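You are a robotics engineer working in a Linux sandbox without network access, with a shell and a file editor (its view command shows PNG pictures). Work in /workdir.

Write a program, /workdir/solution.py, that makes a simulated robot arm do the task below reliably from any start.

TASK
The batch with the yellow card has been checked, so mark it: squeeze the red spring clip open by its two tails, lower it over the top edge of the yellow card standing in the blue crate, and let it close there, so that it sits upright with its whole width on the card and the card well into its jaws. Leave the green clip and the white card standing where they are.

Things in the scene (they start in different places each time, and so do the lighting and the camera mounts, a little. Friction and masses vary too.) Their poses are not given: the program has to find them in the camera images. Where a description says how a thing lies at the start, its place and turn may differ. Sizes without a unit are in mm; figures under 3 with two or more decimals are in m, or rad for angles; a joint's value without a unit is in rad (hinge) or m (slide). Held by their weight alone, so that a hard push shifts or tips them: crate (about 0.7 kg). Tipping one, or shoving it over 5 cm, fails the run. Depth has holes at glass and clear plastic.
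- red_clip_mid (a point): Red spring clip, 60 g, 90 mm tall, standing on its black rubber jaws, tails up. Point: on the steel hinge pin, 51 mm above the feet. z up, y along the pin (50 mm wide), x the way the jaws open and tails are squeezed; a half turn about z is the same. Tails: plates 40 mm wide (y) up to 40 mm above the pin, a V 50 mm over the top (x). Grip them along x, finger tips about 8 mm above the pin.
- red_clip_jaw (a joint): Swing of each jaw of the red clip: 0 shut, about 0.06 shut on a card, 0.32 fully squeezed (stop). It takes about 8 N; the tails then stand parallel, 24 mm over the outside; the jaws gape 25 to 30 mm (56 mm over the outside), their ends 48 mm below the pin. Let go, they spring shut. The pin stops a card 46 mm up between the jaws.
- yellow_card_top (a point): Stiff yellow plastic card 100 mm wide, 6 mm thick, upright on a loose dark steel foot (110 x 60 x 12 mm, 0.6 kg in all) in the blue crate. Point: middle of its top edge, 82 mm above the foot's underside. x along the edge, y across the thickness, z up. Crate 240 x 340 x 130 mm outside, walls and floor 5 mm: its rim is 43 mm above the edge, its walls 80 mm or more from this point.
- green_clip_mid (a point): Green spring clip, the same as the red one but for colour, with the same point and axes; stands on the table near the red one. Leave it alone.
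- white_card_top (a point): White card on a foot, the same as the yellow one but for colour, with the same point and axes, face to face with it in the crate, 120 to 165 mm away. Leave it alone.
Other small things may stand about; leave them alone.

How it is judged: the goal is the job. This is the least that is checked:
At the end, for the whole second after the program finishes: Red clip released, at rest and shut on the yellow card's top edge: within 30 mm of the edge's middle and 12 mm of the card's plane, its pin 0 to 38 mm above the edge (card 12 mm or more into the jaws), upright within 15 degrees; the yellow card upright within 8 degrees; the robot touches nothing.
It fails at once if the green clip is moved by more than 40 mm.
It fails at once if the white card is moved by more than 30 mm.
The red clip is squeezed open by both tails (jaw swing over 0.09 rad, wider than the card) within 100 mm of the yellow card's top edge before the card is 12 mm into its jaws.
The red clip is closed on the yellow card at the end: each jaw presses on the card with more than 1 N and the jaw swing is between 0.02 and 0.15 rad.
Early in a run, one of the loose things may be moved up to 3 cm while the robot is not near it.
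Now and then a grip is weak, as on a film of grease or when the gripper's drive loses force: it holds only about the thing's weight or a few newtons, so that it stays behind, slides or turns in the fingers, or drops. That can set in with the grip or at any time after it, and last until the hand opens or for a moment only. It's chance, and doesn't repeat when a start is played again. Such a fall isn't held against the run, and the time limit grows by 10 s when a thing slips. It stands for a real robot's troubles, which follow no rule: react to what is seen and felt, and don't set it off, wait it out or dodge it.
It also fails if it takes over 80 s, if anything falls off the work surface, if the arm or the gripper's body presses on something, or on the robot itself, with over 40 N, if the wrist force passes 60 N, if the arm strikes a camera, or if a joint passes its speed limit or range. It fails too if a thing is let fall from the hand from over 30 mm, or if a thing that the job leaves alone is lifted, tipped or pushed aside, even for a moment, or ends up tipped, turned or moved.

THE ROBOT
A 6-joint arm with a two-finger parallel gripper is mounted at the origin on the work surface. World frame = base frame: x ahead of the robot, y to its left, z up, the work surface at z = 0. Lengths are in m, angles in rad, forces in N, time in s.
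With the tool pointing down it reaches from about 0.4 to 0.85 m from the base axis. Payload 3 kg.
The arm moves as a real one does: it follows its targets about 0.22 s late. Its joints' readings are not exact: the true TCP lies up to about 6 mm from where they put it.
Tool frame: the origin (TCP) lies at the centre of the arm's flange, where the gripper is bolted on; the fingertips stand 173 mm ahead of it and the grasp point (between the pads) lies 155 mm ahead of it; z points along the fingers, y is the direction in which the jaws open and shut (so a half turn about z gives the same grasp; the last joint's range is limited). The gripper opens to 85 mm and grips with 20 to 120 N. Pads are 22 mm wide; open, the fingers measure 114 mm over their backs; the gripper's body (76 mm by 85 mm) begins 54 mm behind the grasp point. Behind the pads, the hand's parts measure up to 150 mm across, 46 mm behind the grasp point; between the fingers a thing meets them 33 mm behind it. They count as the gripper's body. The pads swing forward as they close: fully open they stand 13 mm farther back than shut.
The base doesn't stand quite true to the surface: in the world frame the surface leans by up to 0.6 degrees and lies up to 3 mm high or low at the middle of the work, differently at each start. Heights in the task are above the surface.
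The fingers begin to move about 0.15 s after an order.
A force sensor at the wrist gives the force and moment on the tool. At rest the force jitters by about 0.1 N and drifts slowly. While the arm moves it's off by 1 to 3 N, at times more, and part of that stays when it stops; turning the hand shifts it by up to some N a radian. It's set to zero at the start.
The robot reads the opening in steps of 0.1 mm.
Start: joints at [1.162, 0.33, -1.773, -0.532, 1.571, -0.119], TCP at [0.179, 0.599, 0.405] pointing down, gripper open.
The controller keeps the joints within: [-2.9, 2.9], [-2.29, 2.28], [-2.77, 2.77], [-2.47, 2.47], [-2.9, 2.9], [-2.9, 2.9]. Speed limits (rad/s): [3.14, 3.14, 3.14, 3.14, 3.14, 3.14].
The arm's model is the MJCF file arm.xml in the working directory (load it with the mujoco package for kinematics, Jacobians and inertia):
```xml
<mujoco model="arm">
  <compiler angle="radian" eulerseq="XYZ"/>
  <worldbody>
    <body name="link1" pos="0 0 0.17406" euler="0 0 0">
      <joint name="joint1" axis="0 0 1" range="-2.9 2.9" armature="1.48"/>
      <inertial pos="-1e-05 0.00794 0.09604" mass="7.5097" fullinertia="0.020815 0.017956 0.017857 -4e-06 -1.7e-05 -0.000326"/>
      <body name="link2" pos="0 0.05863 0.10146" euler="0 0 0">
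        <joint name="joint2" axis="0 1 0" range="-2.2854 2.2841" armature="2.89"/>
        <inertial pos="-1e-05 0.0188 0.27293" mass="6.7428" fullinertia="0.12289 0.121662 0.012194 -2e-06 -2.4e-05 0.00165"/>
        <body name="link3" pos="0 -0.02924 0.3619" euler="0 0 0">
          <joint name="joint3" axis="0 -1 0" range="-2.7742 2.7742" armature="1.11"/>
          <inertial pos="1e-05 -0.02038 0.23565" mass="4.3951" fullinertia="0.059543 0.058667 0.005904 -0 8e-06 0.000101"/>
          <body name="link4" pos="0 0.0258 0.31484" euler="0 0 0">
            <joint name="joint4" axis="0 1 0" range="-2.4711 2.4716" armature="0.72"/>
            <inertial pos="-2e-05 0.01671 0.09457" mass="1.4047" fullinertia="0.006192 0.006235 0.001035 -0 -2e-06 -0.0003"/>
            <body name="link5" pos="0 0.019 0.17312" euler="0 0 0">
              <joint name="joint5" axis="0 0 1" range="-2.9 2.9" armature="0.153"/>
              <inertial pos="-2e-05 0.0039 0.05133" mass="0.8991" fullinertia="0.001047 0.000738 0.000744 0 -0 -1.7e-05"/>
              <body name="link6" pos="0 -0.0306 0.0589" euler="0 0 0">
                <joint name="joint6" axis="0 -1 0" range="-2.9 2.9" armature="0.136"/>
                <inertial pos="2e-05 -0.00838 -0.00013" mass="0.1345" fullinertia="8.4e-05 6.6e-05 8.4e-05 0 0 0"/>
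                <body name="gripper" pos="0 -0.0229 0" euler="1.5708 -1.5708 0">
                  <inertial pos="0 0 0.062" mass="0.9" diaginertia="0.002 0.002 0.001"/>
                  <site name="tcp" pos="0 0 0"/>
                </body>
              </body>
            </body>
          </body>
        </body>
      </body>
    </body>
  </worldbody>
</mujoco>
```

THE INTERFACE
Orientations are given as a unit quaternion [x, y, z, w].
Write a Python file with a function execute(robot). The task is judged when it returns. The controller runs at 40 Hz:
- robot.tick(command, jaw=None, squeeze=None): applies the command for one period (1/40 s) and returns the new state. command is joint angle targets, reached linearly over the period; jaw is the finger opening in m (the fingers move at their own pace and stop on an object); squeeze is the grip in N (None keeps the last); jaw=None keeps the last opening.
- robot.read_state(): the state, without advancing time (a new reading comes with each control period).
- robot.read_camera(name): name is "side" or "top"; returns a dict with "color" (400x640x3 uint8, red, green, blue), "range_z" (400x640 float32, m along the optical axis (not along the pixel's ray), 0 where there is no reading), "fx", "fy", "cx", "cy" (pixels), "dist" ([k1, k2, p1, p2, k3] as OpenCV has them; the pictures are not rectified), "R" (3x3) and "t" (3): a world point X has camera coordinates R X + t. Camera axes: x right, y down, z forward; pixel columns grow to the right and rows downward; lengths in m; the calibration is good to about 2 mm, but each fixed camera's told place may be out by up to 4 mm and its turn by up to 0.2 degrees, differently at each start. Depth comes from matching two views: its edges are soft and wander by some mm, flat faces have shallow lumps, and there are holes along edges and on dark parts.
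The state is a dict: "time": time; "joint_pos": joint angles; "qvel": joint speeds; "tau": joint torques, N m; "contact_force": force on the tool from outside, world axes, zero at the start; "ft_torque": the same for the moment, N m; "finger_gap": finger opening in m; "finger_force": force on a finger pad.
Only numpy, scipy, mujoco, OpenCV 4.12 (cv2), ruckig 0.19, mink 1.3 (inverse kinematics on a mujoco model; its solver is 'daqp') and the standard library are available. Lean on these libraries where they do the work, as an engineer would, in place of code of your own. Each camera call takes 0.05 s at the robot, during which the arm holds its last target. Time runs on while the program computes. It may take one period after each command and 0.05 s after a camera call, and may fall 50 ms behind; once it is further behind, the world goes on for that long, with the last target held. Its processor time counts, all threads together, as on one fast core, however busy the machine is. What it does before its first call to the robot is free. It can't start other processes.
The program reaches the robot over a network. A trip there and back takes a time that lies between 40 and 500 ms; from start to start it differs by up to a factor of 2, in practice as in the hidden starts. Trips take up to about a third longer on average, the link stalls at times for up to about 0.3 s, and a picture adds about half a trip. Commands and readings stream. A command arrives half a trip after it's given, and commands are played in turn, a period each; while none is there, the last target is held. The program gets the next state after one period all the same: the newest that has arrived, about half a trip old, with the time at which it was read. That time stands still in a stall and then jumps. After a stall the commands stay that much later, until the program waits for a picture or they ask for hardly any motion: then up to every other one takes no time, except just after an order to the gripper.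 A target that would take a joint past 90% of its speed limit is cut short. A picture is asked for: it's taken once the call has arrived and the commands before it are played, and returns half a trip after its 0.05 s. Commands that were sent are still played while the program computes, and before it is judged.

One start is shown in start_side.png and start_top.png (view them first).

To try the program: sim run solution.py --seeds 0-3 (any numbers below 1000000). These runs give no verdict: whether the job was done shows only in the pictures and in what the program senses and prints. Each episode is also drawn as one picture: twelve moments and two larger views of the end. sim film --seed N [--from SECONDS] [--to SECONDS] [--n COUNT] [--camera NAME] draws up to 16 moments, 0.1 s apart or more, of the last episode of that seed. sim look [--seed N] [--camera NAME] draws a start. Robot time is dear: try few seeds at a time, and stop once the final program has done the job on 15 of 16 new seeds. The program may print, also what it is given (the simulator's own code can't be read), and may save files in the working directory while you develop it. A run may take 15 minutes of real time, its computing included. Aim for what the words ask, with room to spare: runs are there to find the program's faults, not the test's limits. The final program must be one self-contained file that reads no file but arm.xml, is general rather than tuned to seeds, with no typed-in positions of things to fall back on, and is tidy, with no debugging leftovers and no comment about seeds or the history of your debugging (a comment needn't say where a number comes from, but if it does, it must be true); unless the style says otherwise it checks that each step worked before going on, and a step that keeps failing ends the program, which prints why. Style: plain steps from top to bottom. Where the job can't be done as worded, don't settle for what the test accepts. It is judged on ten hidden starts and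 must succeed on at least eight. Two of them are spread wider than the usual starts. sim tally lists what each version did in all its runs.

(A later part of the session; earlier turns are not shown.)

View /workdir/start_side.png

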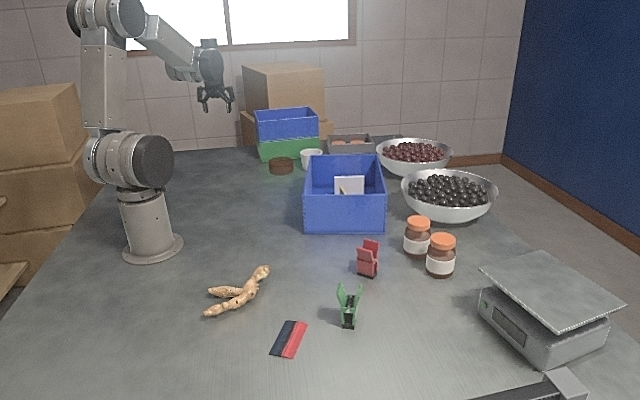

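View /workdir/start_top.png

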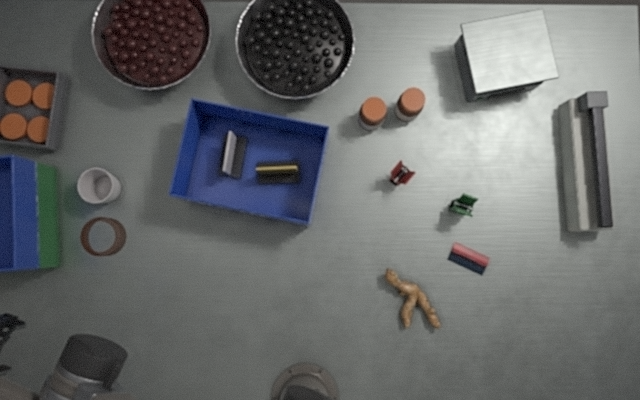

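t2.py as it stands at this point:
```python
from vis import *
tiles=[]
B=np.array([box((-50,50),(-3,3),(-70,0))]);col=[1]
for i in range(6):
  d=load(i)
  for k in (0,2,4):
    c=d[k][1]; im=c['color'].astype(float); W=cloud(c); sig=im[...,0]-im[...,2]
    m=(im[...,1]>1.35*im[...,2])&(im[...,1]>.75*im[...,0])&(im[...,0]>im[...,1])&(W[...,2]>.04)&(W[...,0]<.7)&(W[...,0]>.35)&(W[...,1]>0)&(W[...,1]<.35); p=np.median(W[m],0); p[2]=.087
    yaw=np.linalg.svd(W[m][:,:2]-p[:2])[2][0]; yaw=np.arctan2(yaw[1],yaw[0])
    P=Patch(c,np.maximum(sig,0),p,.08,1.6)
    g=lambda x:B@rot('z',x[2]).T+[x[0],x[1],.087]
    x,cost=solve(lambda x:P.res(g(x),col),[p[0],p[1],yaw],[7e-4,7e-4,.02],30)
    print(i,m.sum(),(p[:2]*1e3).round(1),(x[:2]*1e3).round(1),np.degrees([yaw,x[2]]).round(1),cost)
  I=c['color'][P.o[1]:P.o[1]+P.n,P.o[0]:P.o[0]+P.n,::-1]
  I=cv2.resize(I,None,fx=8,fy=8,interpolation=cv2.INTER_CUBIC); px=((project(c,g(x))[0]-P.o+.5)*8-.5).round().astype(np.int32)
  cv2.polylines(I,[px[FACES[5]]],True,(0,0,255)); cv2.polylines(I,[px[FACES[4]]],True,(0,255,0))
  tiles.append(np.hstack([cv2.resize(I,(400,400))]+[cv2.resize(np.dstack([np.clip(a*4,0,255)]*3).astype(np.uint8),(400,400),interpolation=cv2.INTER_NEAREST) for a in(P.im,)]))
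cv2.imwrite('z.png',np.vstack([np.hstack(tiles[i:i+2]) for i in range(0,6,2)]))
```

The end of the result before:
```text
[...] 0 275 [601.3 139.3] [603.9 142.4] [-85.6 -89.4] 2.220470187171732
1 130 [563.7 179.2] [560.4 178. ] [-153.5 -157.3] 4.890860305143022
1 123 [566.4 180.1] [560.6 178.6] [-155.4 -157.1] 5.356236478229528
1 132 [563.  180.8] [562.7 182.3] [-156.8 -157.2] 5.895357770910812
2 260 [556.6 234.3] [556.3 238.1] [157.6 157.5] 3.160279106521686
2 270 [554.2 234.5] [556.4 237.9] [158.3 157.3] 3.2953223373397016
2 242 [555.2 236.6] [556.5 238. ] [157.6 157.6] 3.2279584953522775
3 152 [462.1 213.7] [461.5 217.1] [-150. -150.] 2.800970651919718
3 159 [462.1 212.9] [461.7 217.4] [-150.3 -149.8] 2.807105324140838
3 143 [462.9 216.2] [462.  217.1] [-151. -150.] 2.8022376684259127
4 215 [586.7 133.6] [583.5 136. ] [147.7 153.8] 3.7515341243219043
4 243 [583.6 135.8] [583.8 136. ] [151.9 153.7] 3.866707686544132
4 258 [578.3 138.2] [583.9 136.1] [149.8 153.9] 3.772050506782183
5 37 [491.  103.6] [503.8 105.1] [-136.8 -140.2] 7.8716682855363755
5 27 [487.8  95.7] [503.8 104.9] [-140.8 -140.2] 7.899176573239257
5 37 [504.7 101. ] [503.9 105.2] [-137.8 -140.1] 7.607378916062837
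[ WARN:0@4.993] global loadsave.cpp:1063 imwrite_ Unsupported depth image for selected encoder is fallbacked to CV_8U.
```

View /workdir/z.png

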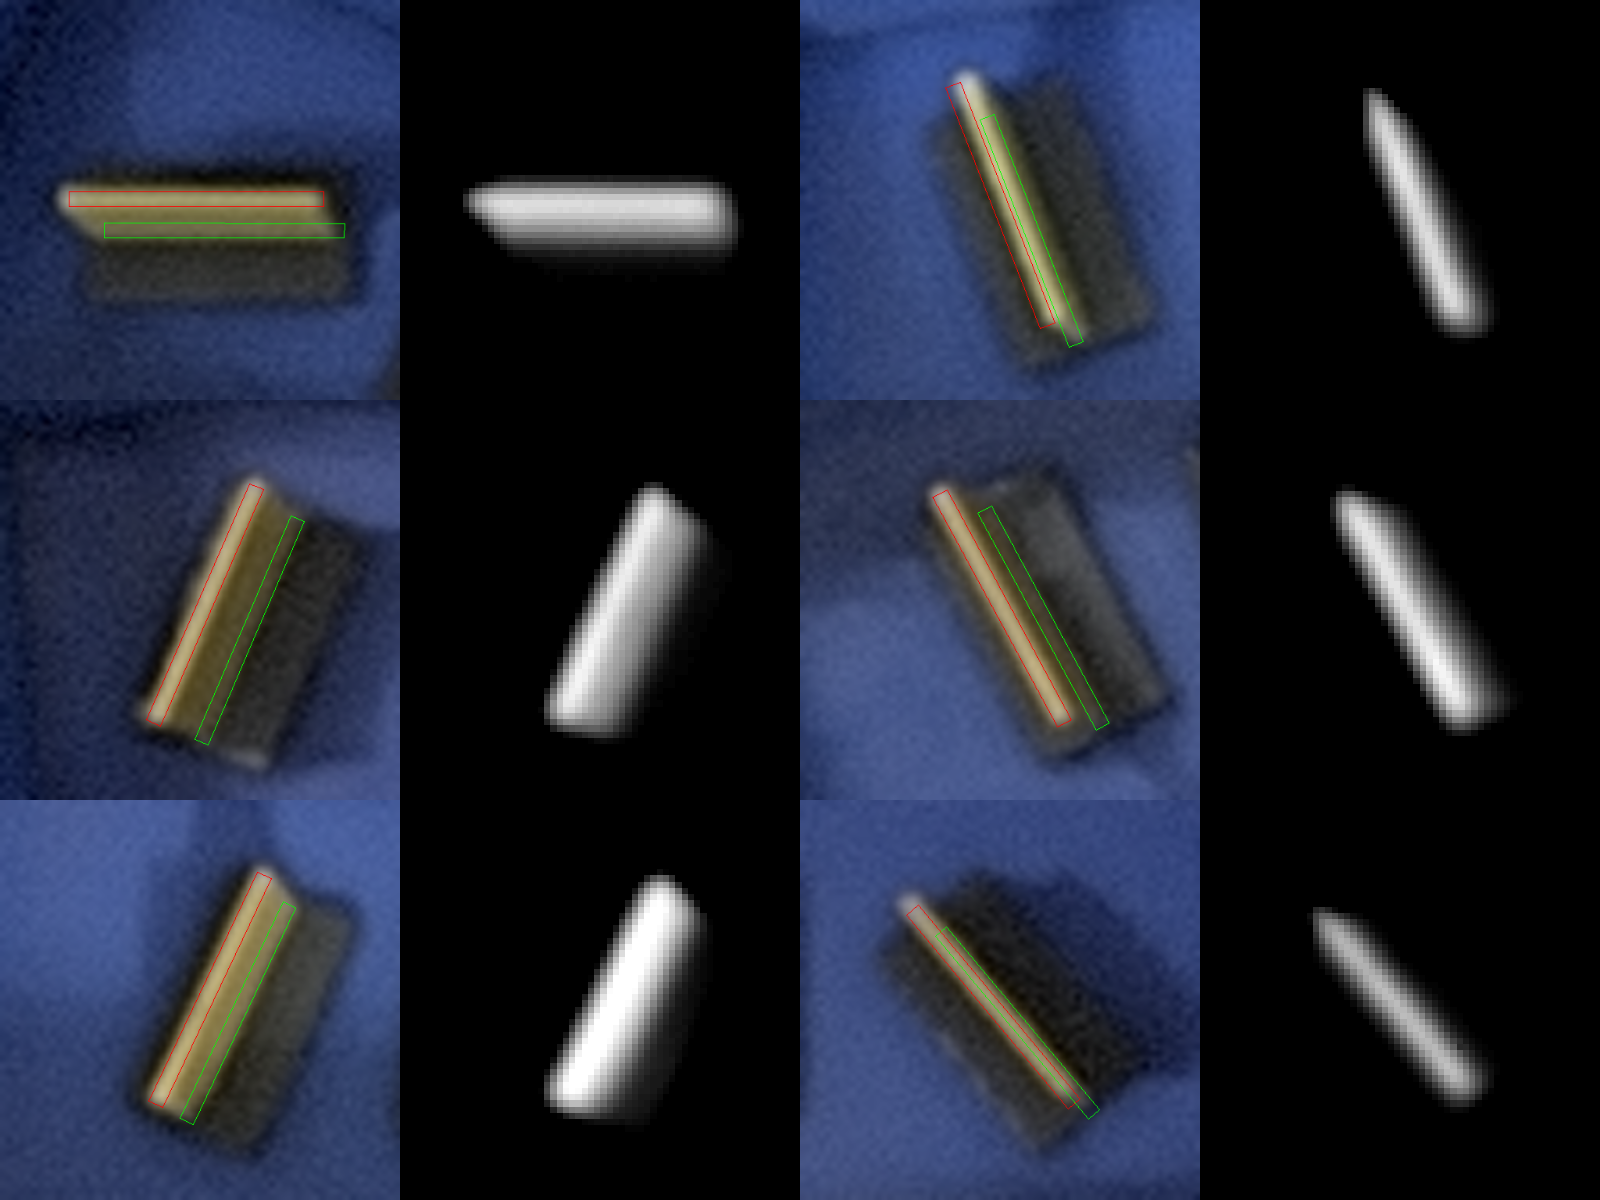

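```bash
cd /workdir; sed -e 's/sig=im\[...,0\]-im\[...,2\]/sig=im[...,0]/; s/p,.08,1.6/p,.07,1.15/; s/^B=.*/B=np.array([box((-50,50),(-3,3),(-70,0))]);col=[1]/; s/a\*4/a*1/' t2.py > t3.py
python - <<'E'
s=open('/workdir/t3.py').read()
s=s.replace("    x,cost=solve(lambda x:P.res(g(x),col),[p[0],p[1],yaw],[7e-4,7e-4,.02],30)","""    R=[solve(lambda x:P.res(g(x),col),[p[0]-o*np.sin(yaw),p[1]+o*np.cos(yaw),yaw],[7e-4,7e-4,.02],30) for o in(-.005,0,.005)]
    print('   ',[((r[0][:2]*1e3).round(1).tolist(),round(float(r[1]),2)) for r in R]); x,cost=min(R,key=lambda r:r[1])""")
open('/workdir/t3.py','w').write(s)
E
python t3.py
```

View /workdir/z.png

```text
    [([603.6, 145.5], 11.63), ([603.7, 145.6], 11.63), ([603.6, 145.6], 11.62)]
0 232 [601.  141.1] [603.6 145.6] [-89. -90.] 11.615618912690785
    [([603.6, 145.5], 11.26), ([603.6, 145.5], 11.27), ([603.7, 145.4], 11.27)]
0 232 [600.2 140.1] [603.6 145.5] [-88.2 -90. ] 11.26434644494492
    [([603.6, 145.6], 11.22), ([603.7, 145.4], 11.2), ([603.6, 145.6], 11.22)]
0 275 [601.3 139.3] [603.7 145.4] [-85.6 -90. ] 11.201316111023987
    [([570.3, 187.7], 5.53), ([567.1, 179.4], 4.64), ([566.6, 179.1], 4.63)]
1 130 [563.7 179.2] [566.6 179.1] [-153.5 -157.4] 4.627724458295742
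    [([570.2, 187.7], 5.68), ([566.6, 179.1], 4.75), ([566.7, 179.2], 4.76)]
1 123 [566.4 180.1] [566.6 179.1] [-155.4 -157.4] 4.749650818235918
    [([570.2, 187.7], 5.45), ([570.3, 184.0], 8.23), ([567.0, 179.4], 4.56)]
1 132 [563.  180.8] [567.  179.4] [-156.8 -157.4] 4.5606504463777675
    [([558.7, 237.9], 10.16), ([558.9, 237.8], 10.15), ([558.7, 237.9], 10.16)]
2 260 [556.6 234.3] [558.9 237.8] [157.6 158.5] 10.147234541209983
    [([558.4, 238.0], 10.12), ([558.6, 237.9], 10.14), ([558.9, 237.8], 10.1)]
2 270 [554.2 234.5] [558.9 237.8] [158.3 158.5] 10.104950807821707
    [([558.7, 237.9], 9.88), ([558.7, 237.9], 9.88), ([558.6, 237.9], 9.89)]
2 242 [555.2 236.6] [558.7 237.9] [157.6 158.6] 9.877786078198522
    [([463.7, 217.7], 9.58), ([463.3, 217.7], 9.58), ([463.6, 217.7], 9.58)]
3 152 [462.1 213.7] [463.3 217.7] [-150.  -150.2] 9.57761499327689
    [([463.3, 217.7], 9.37), ([463.3, 217.7], 9.37), ([463.5, 217.8], 9.37)]
3 159 [462.1 212.9] [463.5 217.8] [-150.3 -150.1] 9.365220379812744
    [([463.5, 217.7], 9.8), ([463.3, 217.6], 9.79), ([463.3, 217.7], 9.79)]
3 143 [462.9 216.2] [463.3 217.6] [-151.  -150.2] 9.790730814262197
    [([587.8, 138.7], 15.79), ([585.3, 135.0], 10.84), ([585.6, 135.0], 10.81)]
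4 215 [586.7 133.6] [585.6 135. ] [147.7 153.7] 10.812514961719124
    [([589.6, 141.5], 13.95), ([585.1, 135.0], 10.73), ([585.4, 135.0], 10.71)]
4 243 [583.6 135.8] [585.4 135. ] [151.9 153.6] 10.711609153139257
    [([588.1, 138.4], 15.2), ([585.4, 135.0], 10.14), ([585.4, 135.0], 10.16)]
4 258 [578.3 138.2] [585.4 135. ] [149.8 153.6] 10.144462755546545
    [([511.2, 116.2], 20.92), ([511.4, 116.3], 20.88), ([509.9, 108.5], 19.86)]
5 37 [491.  103.6] [509.9 108.5] [-136.8 -140.1] 19.856909396378043
    [([511.4, 116.2], 19.93), ([511.3, 116.0], 19.9), ([509.9, 108.7], 18.9)]
5 27 [487.8  95.7] [509.9 108.7] [-140.8 -140.1] 18.901269528993566
    [([510.1, 108.6], 18.71), ([509.6, 108.1], 18.63), ([510.3, 108.9], 18.77)]
5 37 [504.7 101. ] [509.6 108.1] [-137.8 -140.1] 18.628811815259123
```

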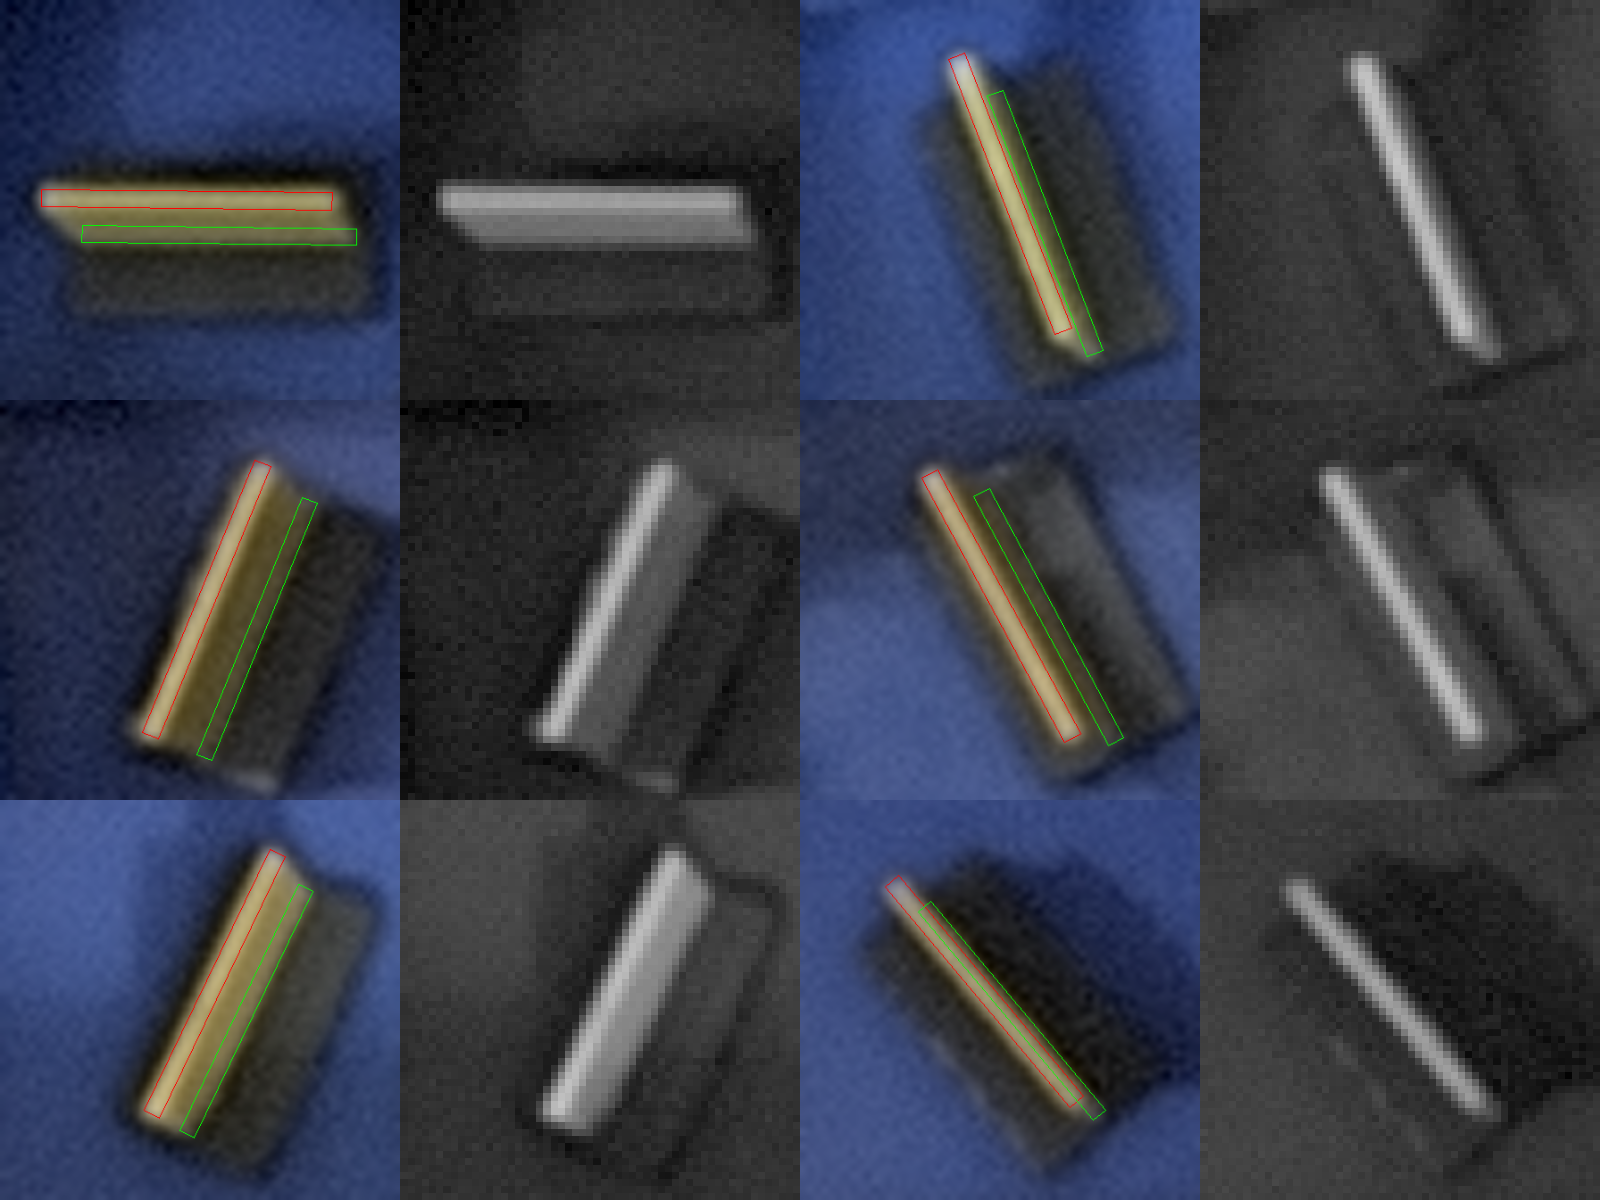

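```bash
cd /workdir; cat > base.py <<'E'
import cv2, mink, mujoco, numpy as np, ruckig, pickle, time
from scipy.optimize import approx_fprime, least_squares
from scipy.spatial.transform import Rotation
E
sed -n '/^def K/,/^def hm/p' u.py | head -n -1 >> base.py; sed -n '5,$p' vis.py >> base.py
cat > ex.py <<'E'
def pose(p,R=np.eye(3)):
    T=np.eye(4);T[:3,:3]=R;T[:3,3]=p;return T
TOOL=pose([0,0,.173],np.array([[0,1,0],[1,0,0],[0,0,-1.]]))
model=mujoco.MjModel.from_xml_path('arm.xml'); cfg=mink.Configuration(model); task=mink.FrameTask('tcp','site',1,1)
def fk(q):
    cfg.update(np.array(q)); return cfg.get_transform_frame_to_world('tcp','site').as_matrix()@np.linalg.inv(TOOL)
def ik(T,q):
    cfg.update(np.array(q)); task.set_target(mink.SE3.from_matrix(T@TOOL))
    for i in range(60):
        v=mink.solve_ik(cfg,[task],1,'daqp',1e-6,limits=[]); cfg.integrate_inplace(v,min(1,.3/(abs(v).max()+1e-9)))
        if abs(v).max()<1e-3:break
    return cfg.q
def prof(v,a):
    i=ruckig.InputParameter(1);i.target_position=[1];i.max_velocity=[v];i.max_acceleration=[a];i.max_jerk=[a*6];t=ruckig.Trajectory(1);ruckig.Ruckig(1).calculate(i,t)
    return [t.at_time(min(k*.025,t.duration))[0][0] for k in range(1,int(t.duration/.025)+2)]
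def execute(robot):
    L=dict(pics=[],st=[]); S=dict(q=np.array(robot.read_state()['joint_pos']))
    def tick(q,**k):
        S['q']=q; s=robot.tick(q,**k); L['st'].append((q,k,s)); return s
    def hold(t,**k):
        for _ in range(int(t*40)): s=tick(S['q'],**k)
        return s
    def snap(tag,names=('top','side')):
        o=[robot.read_camera(n) for n in names]; s=robot.read_state(); L['pics'].append((tag,o,s,S['q']))
        print(tag,round(s['time'],2),'gap',s['finger_gap'],s['finger_force'],'F',s['contact_force'].round(1),'err',((fk(s['joint_pos'])-fk(S['q']))[:3,3]*1e3).round(1)); return o
    def swing(T):
        q0=S['q'];q=ik(T,q0);d=abs(q-q0).max()
        for s in prof(1.2/d,2.5/d):tick(q0+s*(q-q0))
    def line(T,v=.15):
        A=fk(S['q']);d=np.linalg.norm((T-A)[:3,3]);r=Rotation.from_matrix(T[:3,:3]@A[:3,:3].T).as_rotvec();n=max(d/v,np.linalg.norm(r)/1.2,.01)
        for s in prof(1/n,3/n):tick(ik(pose(A[:3,3]+s*(T-A)[:3,3],Rotation.from_rotvec(r*s).as_matrix()@A[:3,:3]),S['q']))
    try:
        c,_=snap('start'); im=c['color'].astype(float); W=cloud(c)
        m=(im[...,0]>1.5*im[...,1])&(im[...,0]>1.4*im[...,2])&(W[...,2]>.03)&(W[...,0]<.66)&(W[...,0]>.35)&(W[...,1]<0)&(W[...,1]>-.5); p=np.median(W[m],0); p[2]=.051
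        P=Patch(c,np.maximum(im[...,0]-im[...,1],0),p,.07,1.8);B,col=clip_model()
        x=min((solve(lambda x:P.res(B@rot('z',x[2]).T+[x[0],x[1],.051],col),[p[0],p[1],y],[7e-4,7e-4,.03]) for y in(0,.8,1.6,2.4)),key=lambda r:r[1])[0]
        m=(im[...,1]>1.35*im[...,2])&(im[...,1]>.75*im[...,0])&(im[...,0]>im[...,1])&(W[...,2]>.04)&(W[...,0]<.7)&(W[...,0]>.35)&(W[...,1]>0)&(W[...,1]<.35); p=np.median(W[m],0); p[2]=.087
        yaw=np.linalg.svd(W[m][:,:2]-p[:2])[2][0]; yaw=np.arctan2(yaw[1],yaw[0]);P=Patch(c,im[...,0],p,.07,1.15);B=np.array([box((-50,50),(-3,3),(-70,0))])
        k=min((solve(lambda x:P.res(B@rot('z',x[2]).T+[x[0],x[1],.087],[1]),[p[0]-o*np.sin(yaw),p[1]+o*np.cos(yaw),yaw],[7e-4,7e-4,.02],30) for o in(-.005,0,.005)),key=lambda r:r[1])[0]
        L['clip']=x;L['card']=k;print(x,k)
        def up(p,yaw):
            o=[pose(p,rot('z',yaw+n*np.pi)) for n in(0,1)]
            return min(o,key=lambda T:abs(ik(T,np.r_[np.arctan2(p[1],p[0]),S['q'][1:5],0])[5]))
        G=up([x[0],x[1],.061],x[2]); dz=lambda z:pose([0,0,z])
        swing(dz(.18)@G);line(dz(.07)@G);hold(.4,jaw=.075);snap('hover');line(G,.08);hold(.4);snap('down',['side'])
        hold(1.5,jaw=0,squeeze=40);snap('shut',['side']);line(dz(.17)@G);hold(.5);snap('lifted')
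        C=up([k[0],k[1],.087+.025],k[2]+np.pi/2)
        swing(dz(.12)@C);hold(.5);snap('above')
        T=dz(.12)@C; a=np.arctan2(k[1],k[0]); T[:3,:3]=Rotation.from_rotvec(-.6*np.array([np.cos(a),np.sin(a),0])).as_matrix()@T[:3,:3]
        line(T);hold(.5);snap('tilt');line(dz(.12)@C);line(dz(.055)@C);hold(.5);snap('near');line(C,.03);hold(.5);snap('in',['side'])
        for g in np.linspace(.024,.062,40):tick(S['q'],jaw=g)
        hold(.8);snap('open',['side']);line(dz(.15)@C);swing(dz(.18)@G);hold(.5);snap('end')
    finally:
        pickle.dump(L,open('data/ex_%d.pkl'%(L['clip'][1]*-1000),'wb'))
E
cat base.py ex.py > exrun.py; time sim run exrun.py --seeds 0-3; ls data
```

```text
seed 0: stopped at 8.75 s: the force at the wrist passed 60 N (8.75 s, 0.28 s of it while the program computed)
  peaks (forces smoothed over 0.04 s; joint_speed as a share of its limit): {'wrist_N': 61.92, 'joint_speed': 0.38}
  printed:
    start 1.29 gap 0.08542799999999999 0.0 F [ 0.  -0.1 -0.1] err [-0. -0. -0.]
    [ 0.4268424  -0.29193876  1.64856888] [ 0.60358808  0.14556357 -1.57003194]
    hover 7.03 gap 0.075032 0.0 F [ 0.6 -0.5 -0. ] err [-0.  0. -0.]
seed 1: stopped at 8.72 s: the force at the wrist passed 60 N (8.72 s, 0.38 s of it while the program computed)
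  peaks (forces smoothed over 0.04 s; joint_speed as a share of its limit): {'wrist_N': 60.66, 'joint_speed': 0.38}
  printed:
    start 1.28 gap 0.08542799999999999 0.0 F [-0.  0. -0.] err [ 0. -0.  0.]
    [ 0.53040437 -0.31051156  0.34645955] [ 0.5666373   0.17911642 -2.74718212]
    hover 7.0 gap 0.075032 0.0 F [-0.8  0.6  0.1] err [-0.  0. -0.]
seed 2: ran (36.48 s, 0.22 s of it while the program computed)
  peaks (forces smoothed over 0.04 s; joint_speed as a share of its limit): {'wrist_N': 58.51, 'joint_speed': 0.38}
  printed:
    start 1.0 gap 0.08542799999999999 0.0 F [-0.1  0.1  0.1] err [ 0. -0. -0.]
    [ 0.46639332 -0.12620369  1.81891422] [0.55886571 0.23777369 2.76607554]
    hover 6.11 gap 0.075032 0.0 F [-0.2 -0.2  0.2] err [ 0.   0.1 -0. ]
    down 8.53 gap 0.075032 0.0 F [ 0.  -0.1  0.1] err [-0.1 -0.5  0. ]
    shut 10.68 gap 0.032091999999999996 35.92579412033956 F [-19.5  13.2  53.6] err [ 1.1 -0.7  1.3]
    lifted 13.95 gap 0.02486 36.847247262485325 F [-0.2 -0.1 -0.7] err [ 0.   0.1 -0. ]
    above 17.57 gap 0.02486 36.79924329277128 F [-0.2 -0.2 -0.6] err [ 0. -0.  0.]
    tilt 20.32 gap 0.02486 36.87607239000499 F [-0.2 -0.  -0.5] err [-0.  0.  0.]
    near 24.0 gap 0.02486 36.858098111115396 F [-0.3 -0.1 -0.2] err [-0. -0. -0.]
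    in 27.54 gap 0.023843 38.53095488855615 F [-0.4 -0.3 -0.4] err [-0.  0.  0.]
    open 29.98 gap 0.062036999999999995 0.0 F [-0.4 -0.3  0.3] err [0. 0. 0.]
    end 34.99 gap 0.062036999999999995 0.0 F [-0.1  0.   0. ] err [ 0. -0.  0.]
seed 3: stopped at 11.01 s: the force at the wrist passed 60 N (11.01 s, 0.28 s of it while the program computed)
  peaks (forces smoothed over 0.04 s; joint_speed as a share of its limit): {'wrist_N': 60.33, 'joint_speed': 0.38}
  printed:
    start 1.44 gap 0.08542799999999999 0.0 F [-0. -0. -0.] err [0. 0. 0.]
    [ 0.50285983 -0.46288641  0.59947196] [ 0.46330675  0.21770714 -2.62102338]
    hover 7.4 gap 0.075032 0.0 F [-0.1 -0.2 -0.1] err [-0.  0. -0.]
    down 9.92 gap 0.075032 0.00872067699674517 F [-0.1 -0.3 -0.1] err [ 0.  -0.   0.1]
seed 0 drawn, picture: /workdir/pics/film_10_0.png
seed 1 drawn, picture: /workdir/pics/film_10_1.png
seed 2 drawn, picture: /workdir/pics/film_10_2.png
seed 3 drawn, picture: /workdir/pics/film_10_3.png
4 run
ex_126.pkl
ex_291.pkl
ex_310.pkl
ex_462.pkl
s0.pkl
s1.pkl
s2.pkl
s3.pkl
s4.pkl
s5.pkl

real	0m56.597s
user	0m0.028s
sys	0m0.008s
```

View /workdir/pics/film_10_0.png

```bash
cd /workdir; cat > an.py <<'E'
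exec(open('base.py').read()); exec(open('ex.py').read())
import sys
np.set_printoptions(suppress=True,linewidth=200)
for n,t0,t1 in((291,7.8,9),(310,7.8,9),(462,9.9,11),(126,8.5,11.5)):
    L=pickle.load(open(f'data/ex_{n}.pkl','rb'));print(n)
    for q,k,s in L['st'][::2]:
        if t0<s['time']<t1: print(round(s['time'],2),(fk(q)[:3,3]*1e3).round(1),(fk(s['joint_pos'])[:3,3]*1e3).round(1),s['contact_force'].round(1),s['ft_torque'].round(2),round(s['finger_gap'],4),round(s['finger_force'],1))
tiles=[]
for n in(291,310,462,126):
    L=pickle.load(open(f'data/ex_{n}.pkl','rb'))
    for tag,o,s,q in L['pics']:
        if tag in('hover','down','shut','lifted'):
            c=o[-1];u,v=project(c,fk(q)[None,:3,3])[0].astype(int)
            I=cv2.resize(c['color'][v-55:v+55,u-40:u+40,::-1],None,fx=5,fy=5,interpolation=cv2.INTER_CUBIC);cv2.circle(I,(202,277),3,(0,255,255),-1);tiles.append(I)
cv2.imwrite('z.png',np.vstack([np.hstack(tiles[:4]),np.hstack(tiles[4:8])]))
E
python an.py
```

View /workdir/z.png

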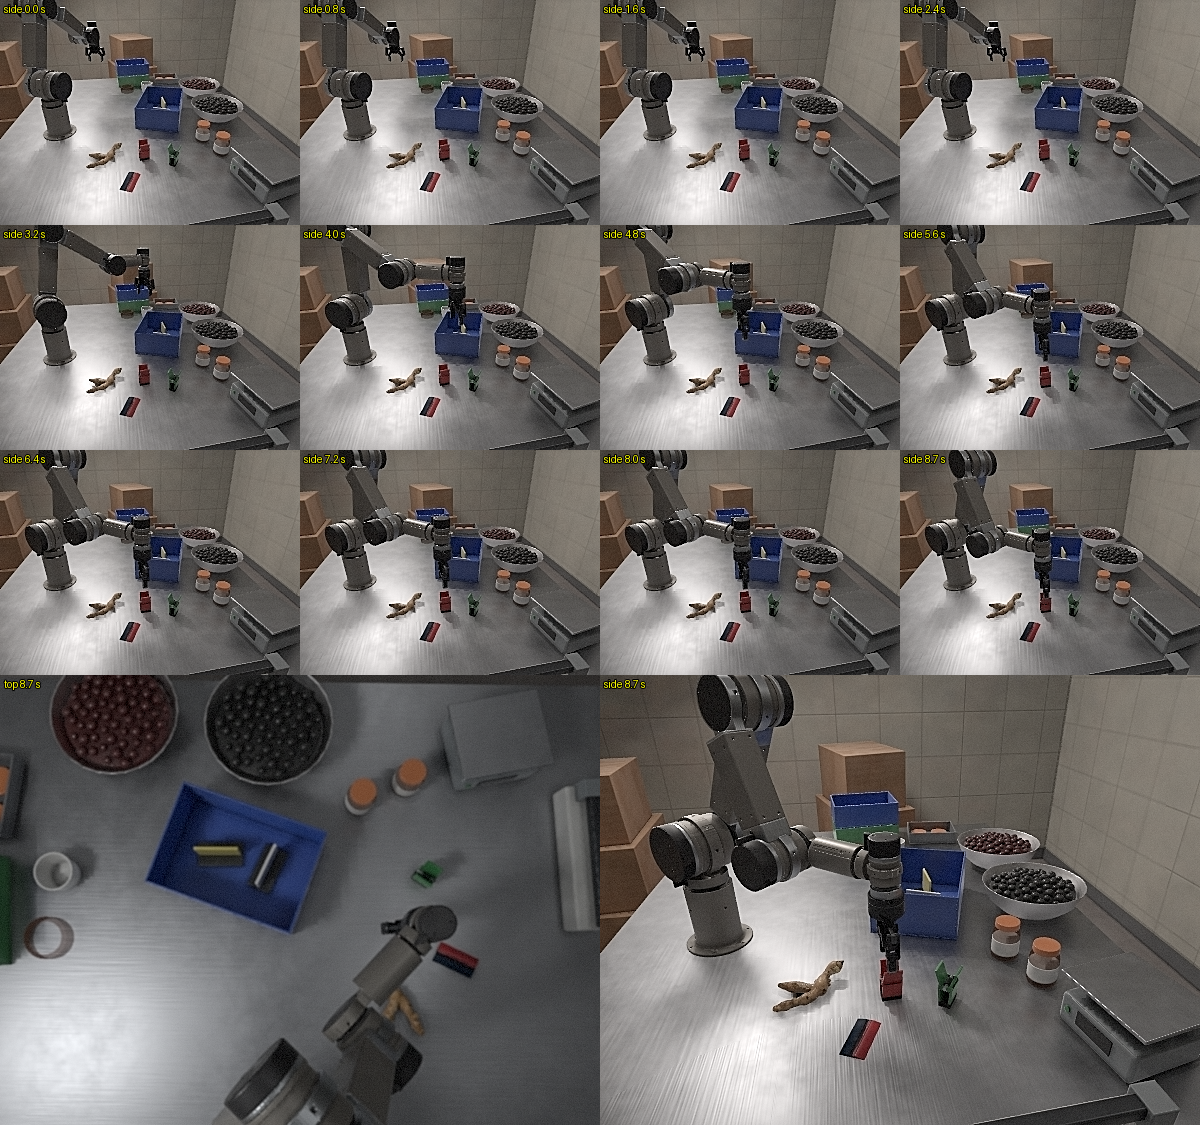

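```text
291
7.85 [ 426.8 -291.9   89. ] [ 427.1 -292.2  130.5] [ 1.4 -0.9  0.9] [-0.04 -0.06  0.01] 0.075 0.0
7.9 [ 426.8 -291.9   85. ] [ 426.9 -292.   129.5] [0.5 0.1 0.4] [ 0.   -0.03  0.  ] 0.075 0.0
7.95 [ 426.8 -291.9   81. ] [ 426.8 -291.9  128.2] [ 0.4 -0.3  0.3] [-0.02 -0.02 -0.01] 0.075 0.0
8.0 [ 426.8 -291.9   77. ] [ 426.8 -291.9  126.6] [ 0.2 -0.5  0.3] [-0.03 -0.03  0.01] 0.075 0.0
8.03 [ 426.8 -291.9   73.2] [ 426.8 -291.9  125.6] [ 0.5 -0.4 -0.1] [-0.01 -0.02 -0.01] 0.075 0.0
8.07 [ 426.8 -291.9   69.8] [ 426.9 -292.   123.2] [0.6 0.1 0.2] [-0.   -0.02 -0.02] 0.075 0.0
8.12 [ 426.8 -291.9   66.9] [ 426.9 -292.   120.3] [ 0.1 -0.3  0.5] [-0.02 -0.03 -0.01] 0.075 0.0
8.2 [ 426.8 -291.9   64.6] [ 426.9 -292.   115.4] [ 0.  -0.2  0.3] [-0.02 -0.01 -0.  ] 0.075 0.0
8.25 [ 426.8 -291.9   62.9] [ 426.9 -292.   111.8] [ 0.6 -0.9  0.2] [-0.02 -0.01 -0.02] 0.075 0.0
8.29 [ 426.8 -291.9   61.8] [ 426.9 -292.   108.7] [ 1.  -0.4 -0.1] [-0.02 -0.01 -0.  ] 0.075 0.0
8.34 [ 426.8 -291.9   61.2] [ 426.9 -292.   104.9] [ 0.2 -0.9  0.9] [-0.03 -0.02 -0.  ] 0.075 0.0
8.39 [ 426.8 -291.9   61. ] [ 426.9 -292.   101. ] [ 0.5 -0.6  0.7] [-0.02 -0.03  0.  ] 0.075 0.0
8.43 [ 426.8 -291.9   61. ] [ 426.9 -292.    97.7] [-0.  -0.9  0.2] [-0.02 -0.01 -0.  ] 0.075 0.0
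8.48 [ 426.8 -291.9   61. ] [ 426.9 -292.    93.8] [ 0.4 -0.7  0.5] [-0.01 -0.02 -0.01] 0.075 0.0
310
7.85 [ 530.4 -310.5   83. ] [ 530.5 -310.6  129.7] [-1.1  1.   0.2] [-0.01  0.   -0.01] 0.075 0.0
7.9 [ 530.4 -310.5   79. ] [ 530.4 -310.5  128.4] [-0.8  0.5  0.3] [ 0.01 -0.01  0.  ] 0.075 0.0
7.95 [ 530.4 -310.5   75.1] [ 530.4 -310.5  126.9] [-0.2  0.6  0.6] [ 0.    0.01 -0.01] 0.075 0.0
8.0 [ 530.4 -310.5   71.5] [ 530.4 -310.5  124.8] [-0.8  0.7  0.7] [-0.01  0.01 -0.01] 0.075 0.0
8.06 [ 530.4 -310.5   68.3] [ 530.4 -310.5  121.8] [-1.2  1.4  0.4] [-0.01 -0.01 -0.02] 0.075 0.0
8.11 [ 530.4 -310.5   65.7] [ 530.4 -310.5  118.8] [-0.7  0.8  0.4] [-0.01 -0.01  0.  ] 0.075 0.0
8.16 [ 530.4 -310.5   63.7] [ 530.4 -310.5  115.4] [-0.1  0.5  0. ] [-0.    0.02 -0.02] 0.075 0.0
8.2 [ 530.4 -310.5   62.3] [ 530.4 -310.5  112.4] [-0.5  1.4 -0.3] [-0.01  0.01 -0.02] 0.075 0.0
8.25 [ 530.4 -310.5   61.5] [ 530.4 -310.5  108.7] [-1.3  0.7  0. ] [-0.01  0.01 -0.02] 0.075 0.0
8.32 [ 530.4 -310.5   61.1] [ 530.4 -310.5  102.9] [-1.1  0.8  0. ] [-0.01  0.01 -0.01] 0.075 0.0
8.38 [ 530.4 -310.5   61. ] [ 530.5 -310.6   99. ] [-0.7  0.5  1. ] [ 0.01 -0.   -0.02] 0.075 0.0
8.42 [ 530.4 -310.5   61. ] [ 530.5 -310.6   95.8] [-0.5  0.6  0.8] [ 0.02  0.   -0.  ] 0.075 0.0
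8.46 [ 530.4 -310.5   61. ] [ 530.5 -310.6   92.5] [-0.5  0.6 -0.2] [ 0.    0.01 -0.01] 0.075 0.0
462
9.94 [ 502.9 -462.9   61. ] [ 502.9 -462.9   61. ] [-0.1 -0.3  0. ] [-0.02 -0.02  0.  ] 0.075 0.0
10.09 [ 502.9 -462.9   61. ] [ 502.9 -462.9   61. ] [-0.2 -0.3 -0. ] [-0.01 -0.   -0.  ] 0.075 0.0
10.12 [ 502.9 -462.9   61. ] [ 502.9 -462.9   61. ] [-0.2 -0.3 -0.2] [-0.01  0.01  0.01] 0.075 0.0
10.15 [ 502.9 -462.9   61. ] [ 502.9 -462.9   61. ] [-0.1 -0.3 -0.2] [-0.  0. -0.] 0.075 0.0
10.2 [ 502.9 -462.9   61. ] [ 502.9 -462.9   61. ] [-0.2 -0.4 -0.1] [-0.03  0.    0.  ] 0.075 0.0
10.25 [ 502.9 -462.9   61. ] [ 502.9 -462.9   61. ] [-0.2 -0.3 -0.2] [-0.02  0.01  0.  ] 0.075 0.0
10.32 [ 502.9 -462.9   61. ] [ 502.9 -462.9   61. ] [-0.2 -0.3 -0.2] [-0.02  0.01  0.01] 0.075 0.0
10.37 [ 502.9 -462.9   61. ] [ 502.9 -462.9   61. ] [-0.3 -0.2 -0.2] [-0.02  0.01 -0.  ] 0.075 0.0
10.42 [ 502.9 -462.9   61. ] [ 502.9 -462.9   61. ] [-0.2 -0.4 -0. ] [-0.01 -0.01 -0.01] 0.075 0.0
10.47 [ 502.9 -462.9   61. ] [ 502.9 -462.9   61. ] [-0.1 -0.3 -0.1] [-0.   -0.01 -0.  ] 0.075 0.0
10.52 [ 502.9 -462.9   61. ] [ 502.9 -462.9   61. ] [-0.2 -0.4 -0.1] [-0.02  0.01 -0.  ] 0.075 0.0
10.56 [ 502.9 -462.9   61. ] [ 502.9 -462.9   61. ] [-0.1 -0.2 -0.1] [-0.02  0.02  0.  ] 0.075 0.0
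10.61 [ 502.9 -462.9   61. ] [ 502.9 -462.9   61. ] [-0.  -0.3 -0.1] [ 0.01 -0.01 -0.01] 0.075 0.0
10.66 [ 502.9 -462.9   61. ] [ 502.9 -462.9   61. ] [ 0.1 -0.1 -0. ] [ 0.01 -0.05 -0.01] 0.0725 0.1
10.71 [ 502.9 -462.9   61. ] [ 502.9 -462.9   61. ] [-0.  -0.2  0.1] [ 0.01 -0.   -0.02] 0.0658 0.1
126
8.58 [ 466.4 -126.2   61. ] [ 466.3 -126.7   61. ] [-0.1 -0.1  0.1] [-0.   -0.01  0.01] 0.075 0.0
8.63 [ 466.4 -126.2   61. ] [ 466.3 -126.7   61. ] [-0.1 -0.2  0.2] [-0.01  0.01 -0.01] 0.075 0.0
8.68 [ 466.4 -126.2   61. ] [ 466.3 -126.7   61. ] [-0.  -0.1  0.2] [-0.02 -0.01  0.01] 0.075 0.0
8.72 [ 466.4 -126.2   61. ] [ 466.3 -126.7   61. ] [ 0.  -0.2  0.1] [-0.01  0.01 -0.01] 0.075 0.0
8.78 [ 466.4 -126.2   61. ] [ 466.3 -126.7   61. ] [-0.1 -0.2  0.2] [ 0.01  0.01 -0.02] 0.075 0.0
8.78 [ 466.4 -126.2   61. ] [ 466.3 -126.7   61. ] [-0.1 -0.1  0.1] [ 0. -0. -0.] 0.075 0.0
8.82 [ 466.4 -126.2   61. ] [ 466.3 -126.7   61. ] [ 0.  -0.2  0.1] [-0.02 -0.   -0.02] 0.075 0.0
8.87 [ 466.4 -126.2   61. ] [ 466.3 -126.7   61. ] [-0.  -0.1  0.2] [0.   0.01 0.  ] 0.075 0.0
8.97 [ 466.4 -126.2   61. ] [ 466.3 -126.7   61. ] [ 0.  -0.3  0.2] [-0.02 -0.    0.01] 0.075 0.0
9.01 [ 466.4 -126.2   61. ] [ 466.3 -126.7   61. ] [-0.1 -0.1  0.2] [-0.01  0.   -0.01] 0.075 0.0
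9.06 [ 466.4 -126.2   61. ] [ 466.3 -126.7   61. ] [-0.  -0.2  0.1] [ 0.   -0.01 -0.01] 0.0736 0.0
9.11 [ 466.4 -126.2   61. ] [ 466.3 -126.7   61. ] [-0.2 -0.1  0.1] [-0.01 -0.   -0.01] 0.0669 0.0
9.15 [ 466.4 -126.2   61. ] [ 466.3 -126.7   61. ] [-0.  -0.2  0.1] [-0.01 -0.02 -0.01] 0.0609 0.0
9.2 [ 466.4 -126.2   61. ] [ 466.3 -126.7   61. ] [-0.1 -0.1  0.2] [-0.02  0.01 -0.  ] 0.0536 0.1
9.28 [ 466.4 -126.2   61. ] [ 466.9 -126.9   61.7] [-5.3  0.6 24.7] [ 0.21  0.81 -0.02] 0.0423 11.8
9.32 [ 466.4 -126.2   61. ] [ 467.1 -127.    61.9] [-6.5  1.8 27.7] [0.63 1.04 0.07] 0.0346 13.8
9.38 [ 466.4 -126.2   61. ] [ 467.4 -126.9   62.3] [-19.6  14.1  53.7] [3.57 3.73 0.29] 0.0321 35.9
9.43 [ 466.4 -126.2   61. ] [ 467.4 -126.9   62.3] [-19.6  13.3  53.7] [3.53 3.74 0.31] 0.0321 36.0
9.47 [ 466.4 -126.2   61. ] [ 467.4 -127.    62.3] [-19.7  13.2  53.6] [3.55 3.72 0.29] 0.0321 35.9
9.52 [ 466.4 -126.2   61. ] [ 467.4 -126.9   62.3] [-19.7  13.2  53.7] [3.55 3.74 0.29] 0.0321 35.9
9.59 [ 466.4 -126.2   61. ] [ 467.4 -126.9   62.3] [-19.7  13.2  53.6] [3.56 3.73 0.3 ] 0.0321 35.9
9.62 [ 466.4 -126.2   61. ] [ 467.4 -127.    62.3] [-19.6  13.2  53.6] [3.56 3.73 0.29] 0.0321 35.9
9.62 [ 466.4 -126.2   61. ] [ 467.4 -127.    62.3] [-19.6  13.2  53.6] [3.56 3.73 0.29] 0.0321 35.9
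9.73 [ 466.4 -126.2   61. ] [ 467.4 -127.    62.3] [-19.8  13.1  53.6] [3.54 3.72 0.29] 0.0321 35.9
9.78 [ 466.4 -126.2   61. ] [ 467.4 -127.    62.3] [-19.7  13.2  53.6] [3.56 3.74 0.29] 0.0321 35.9
9.83 [ 466.4 -126.2   61. ] [ 467.4 -127.    62.3] [-19.6  13.1  53.7] [3.55 3.74 0.3 ] 0.0321 35.9
9.88 [ 466.4 -126.2   61. ] [ 467.4 -126.9   62.3] [-19.6  13.2  53.6] [3.55 3.75 0.3 ] 0.0321 35.9
9.93 [ 466.4 -126.2   61. ] [ 467.4 -127.    62.3] [-19.6  13.1  53.6] [3.54 3.73 0.32] 0.0321 35.9
9.98 [ 466.4 -126.2   61. ] [ 467.4 -127.    62.3] [-19.8  13.2  53.6] [3.56 3.75 0.3 ] 0.0321 35.9
10.03 [ 466.4 -126.2   61. ] [ 467.4 -127.    62.3] [-19.7  13.2  53.8] [3.55 3.73 0.27] 0.0321 35.9
10.72 [ 466.4 -126.2   61.1] [ 467.4 -127.    62.3] [-19.6  13.2  53.6] [3.55 3.75 0.31] 0.0321 35.9
10.78 [ 466.4 -126.2   61.4] [ 467.4 -127.    62.3] [-19.7  13.2  53.6] [3.56 3.74 0.31] 0.0321 35.9
10.83 [ 466.4 -126.2   62.5] [ 467.4 -126.9   62.3] [-19.7  13.2  53.6] [3.53 3.74 0.28] 0.0321 35.9
10.88 [ 466.4 -126.2   64.6] [ 467.4 -126.9   62.3] [-19.8  13.1  53.6] [3.57 3.72 0.3 ] 0.0321 35.9
10.93 [ 466.4 -126.2   67.8] [ 467.5 -126.9   62.3] [-19.7  13.2  53.6] [3.56 3.73 0.29] 0.0321 35.9
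10.97 [ 466.4 -126.2   72.1] [ 467.4 -126.9   62.3] [-19.6  13.1  53.7] [3.55 3.73 0.29] 0.0321 35.9
11.03 [ 466.4 -126.2   77.5] [ 467.4 -126.9   62.3] [-19.6  13.2  53.7] [3.56 3.73 0.29] 0.0321 35.9
11.07 [ 466.4 -126.2   83.9] [ 467.4 -126.9   62.3] [-19.6  13.2  53.6] [3.56 3.74 0.32] 0.0321 35.9
11.09 [ 466.4 -126.2   91.1] [ 467.4 -127.    62.3] [-19.7  13.2  53.6] [3.54 3.74 0.31] 0.0321 35.9
11.12 [ 466.4 -126.2   98.5] [ 467.4 -127.    62.3] [-19.6  13.1  53.7] [3.54 3.74 0.3 ] 0.0321 35.9
11.18 [ 466.4 -126.2  106. ] [ 467.4 -126.9   62.3] [-19.7  13.1  53.7] [3.55 3.73 0.29] 0.0321 35.9
11.28 [ 466.4 -126.2  113.5] [ 467.4 -127.    62.3] [-19.7  13.2  53.8] [3.55 3.75 0.3 ] 0.0321 35.9
11.31 [ 466.4 -126.2  121. ] [ 467.4 -126.9   62.3] [-19.4  13.1  52.5] [3.57 3.68 0.29] 0.0321 35.9
11.36 [ 466.4 -126.2  128.5] [ 467.7 -126.8   63.1] [-14.9  14.   38.3] [4.02 3.05 0.24] 0.0298 38.6
11.41 [ 466.4 -126.2  136. ] [ 467.6 -126.1   63.8] [-11.   16.7  28.9] [4.51 2.45 0.26] 0.0273 40.6
11.49 [ 466.4 -126.2  143.5] [ 466.2 -125.7   65.5] [-0.3 -0.2 -1.6] [-0.02  0.    0.01] 0.0249 36.9
```

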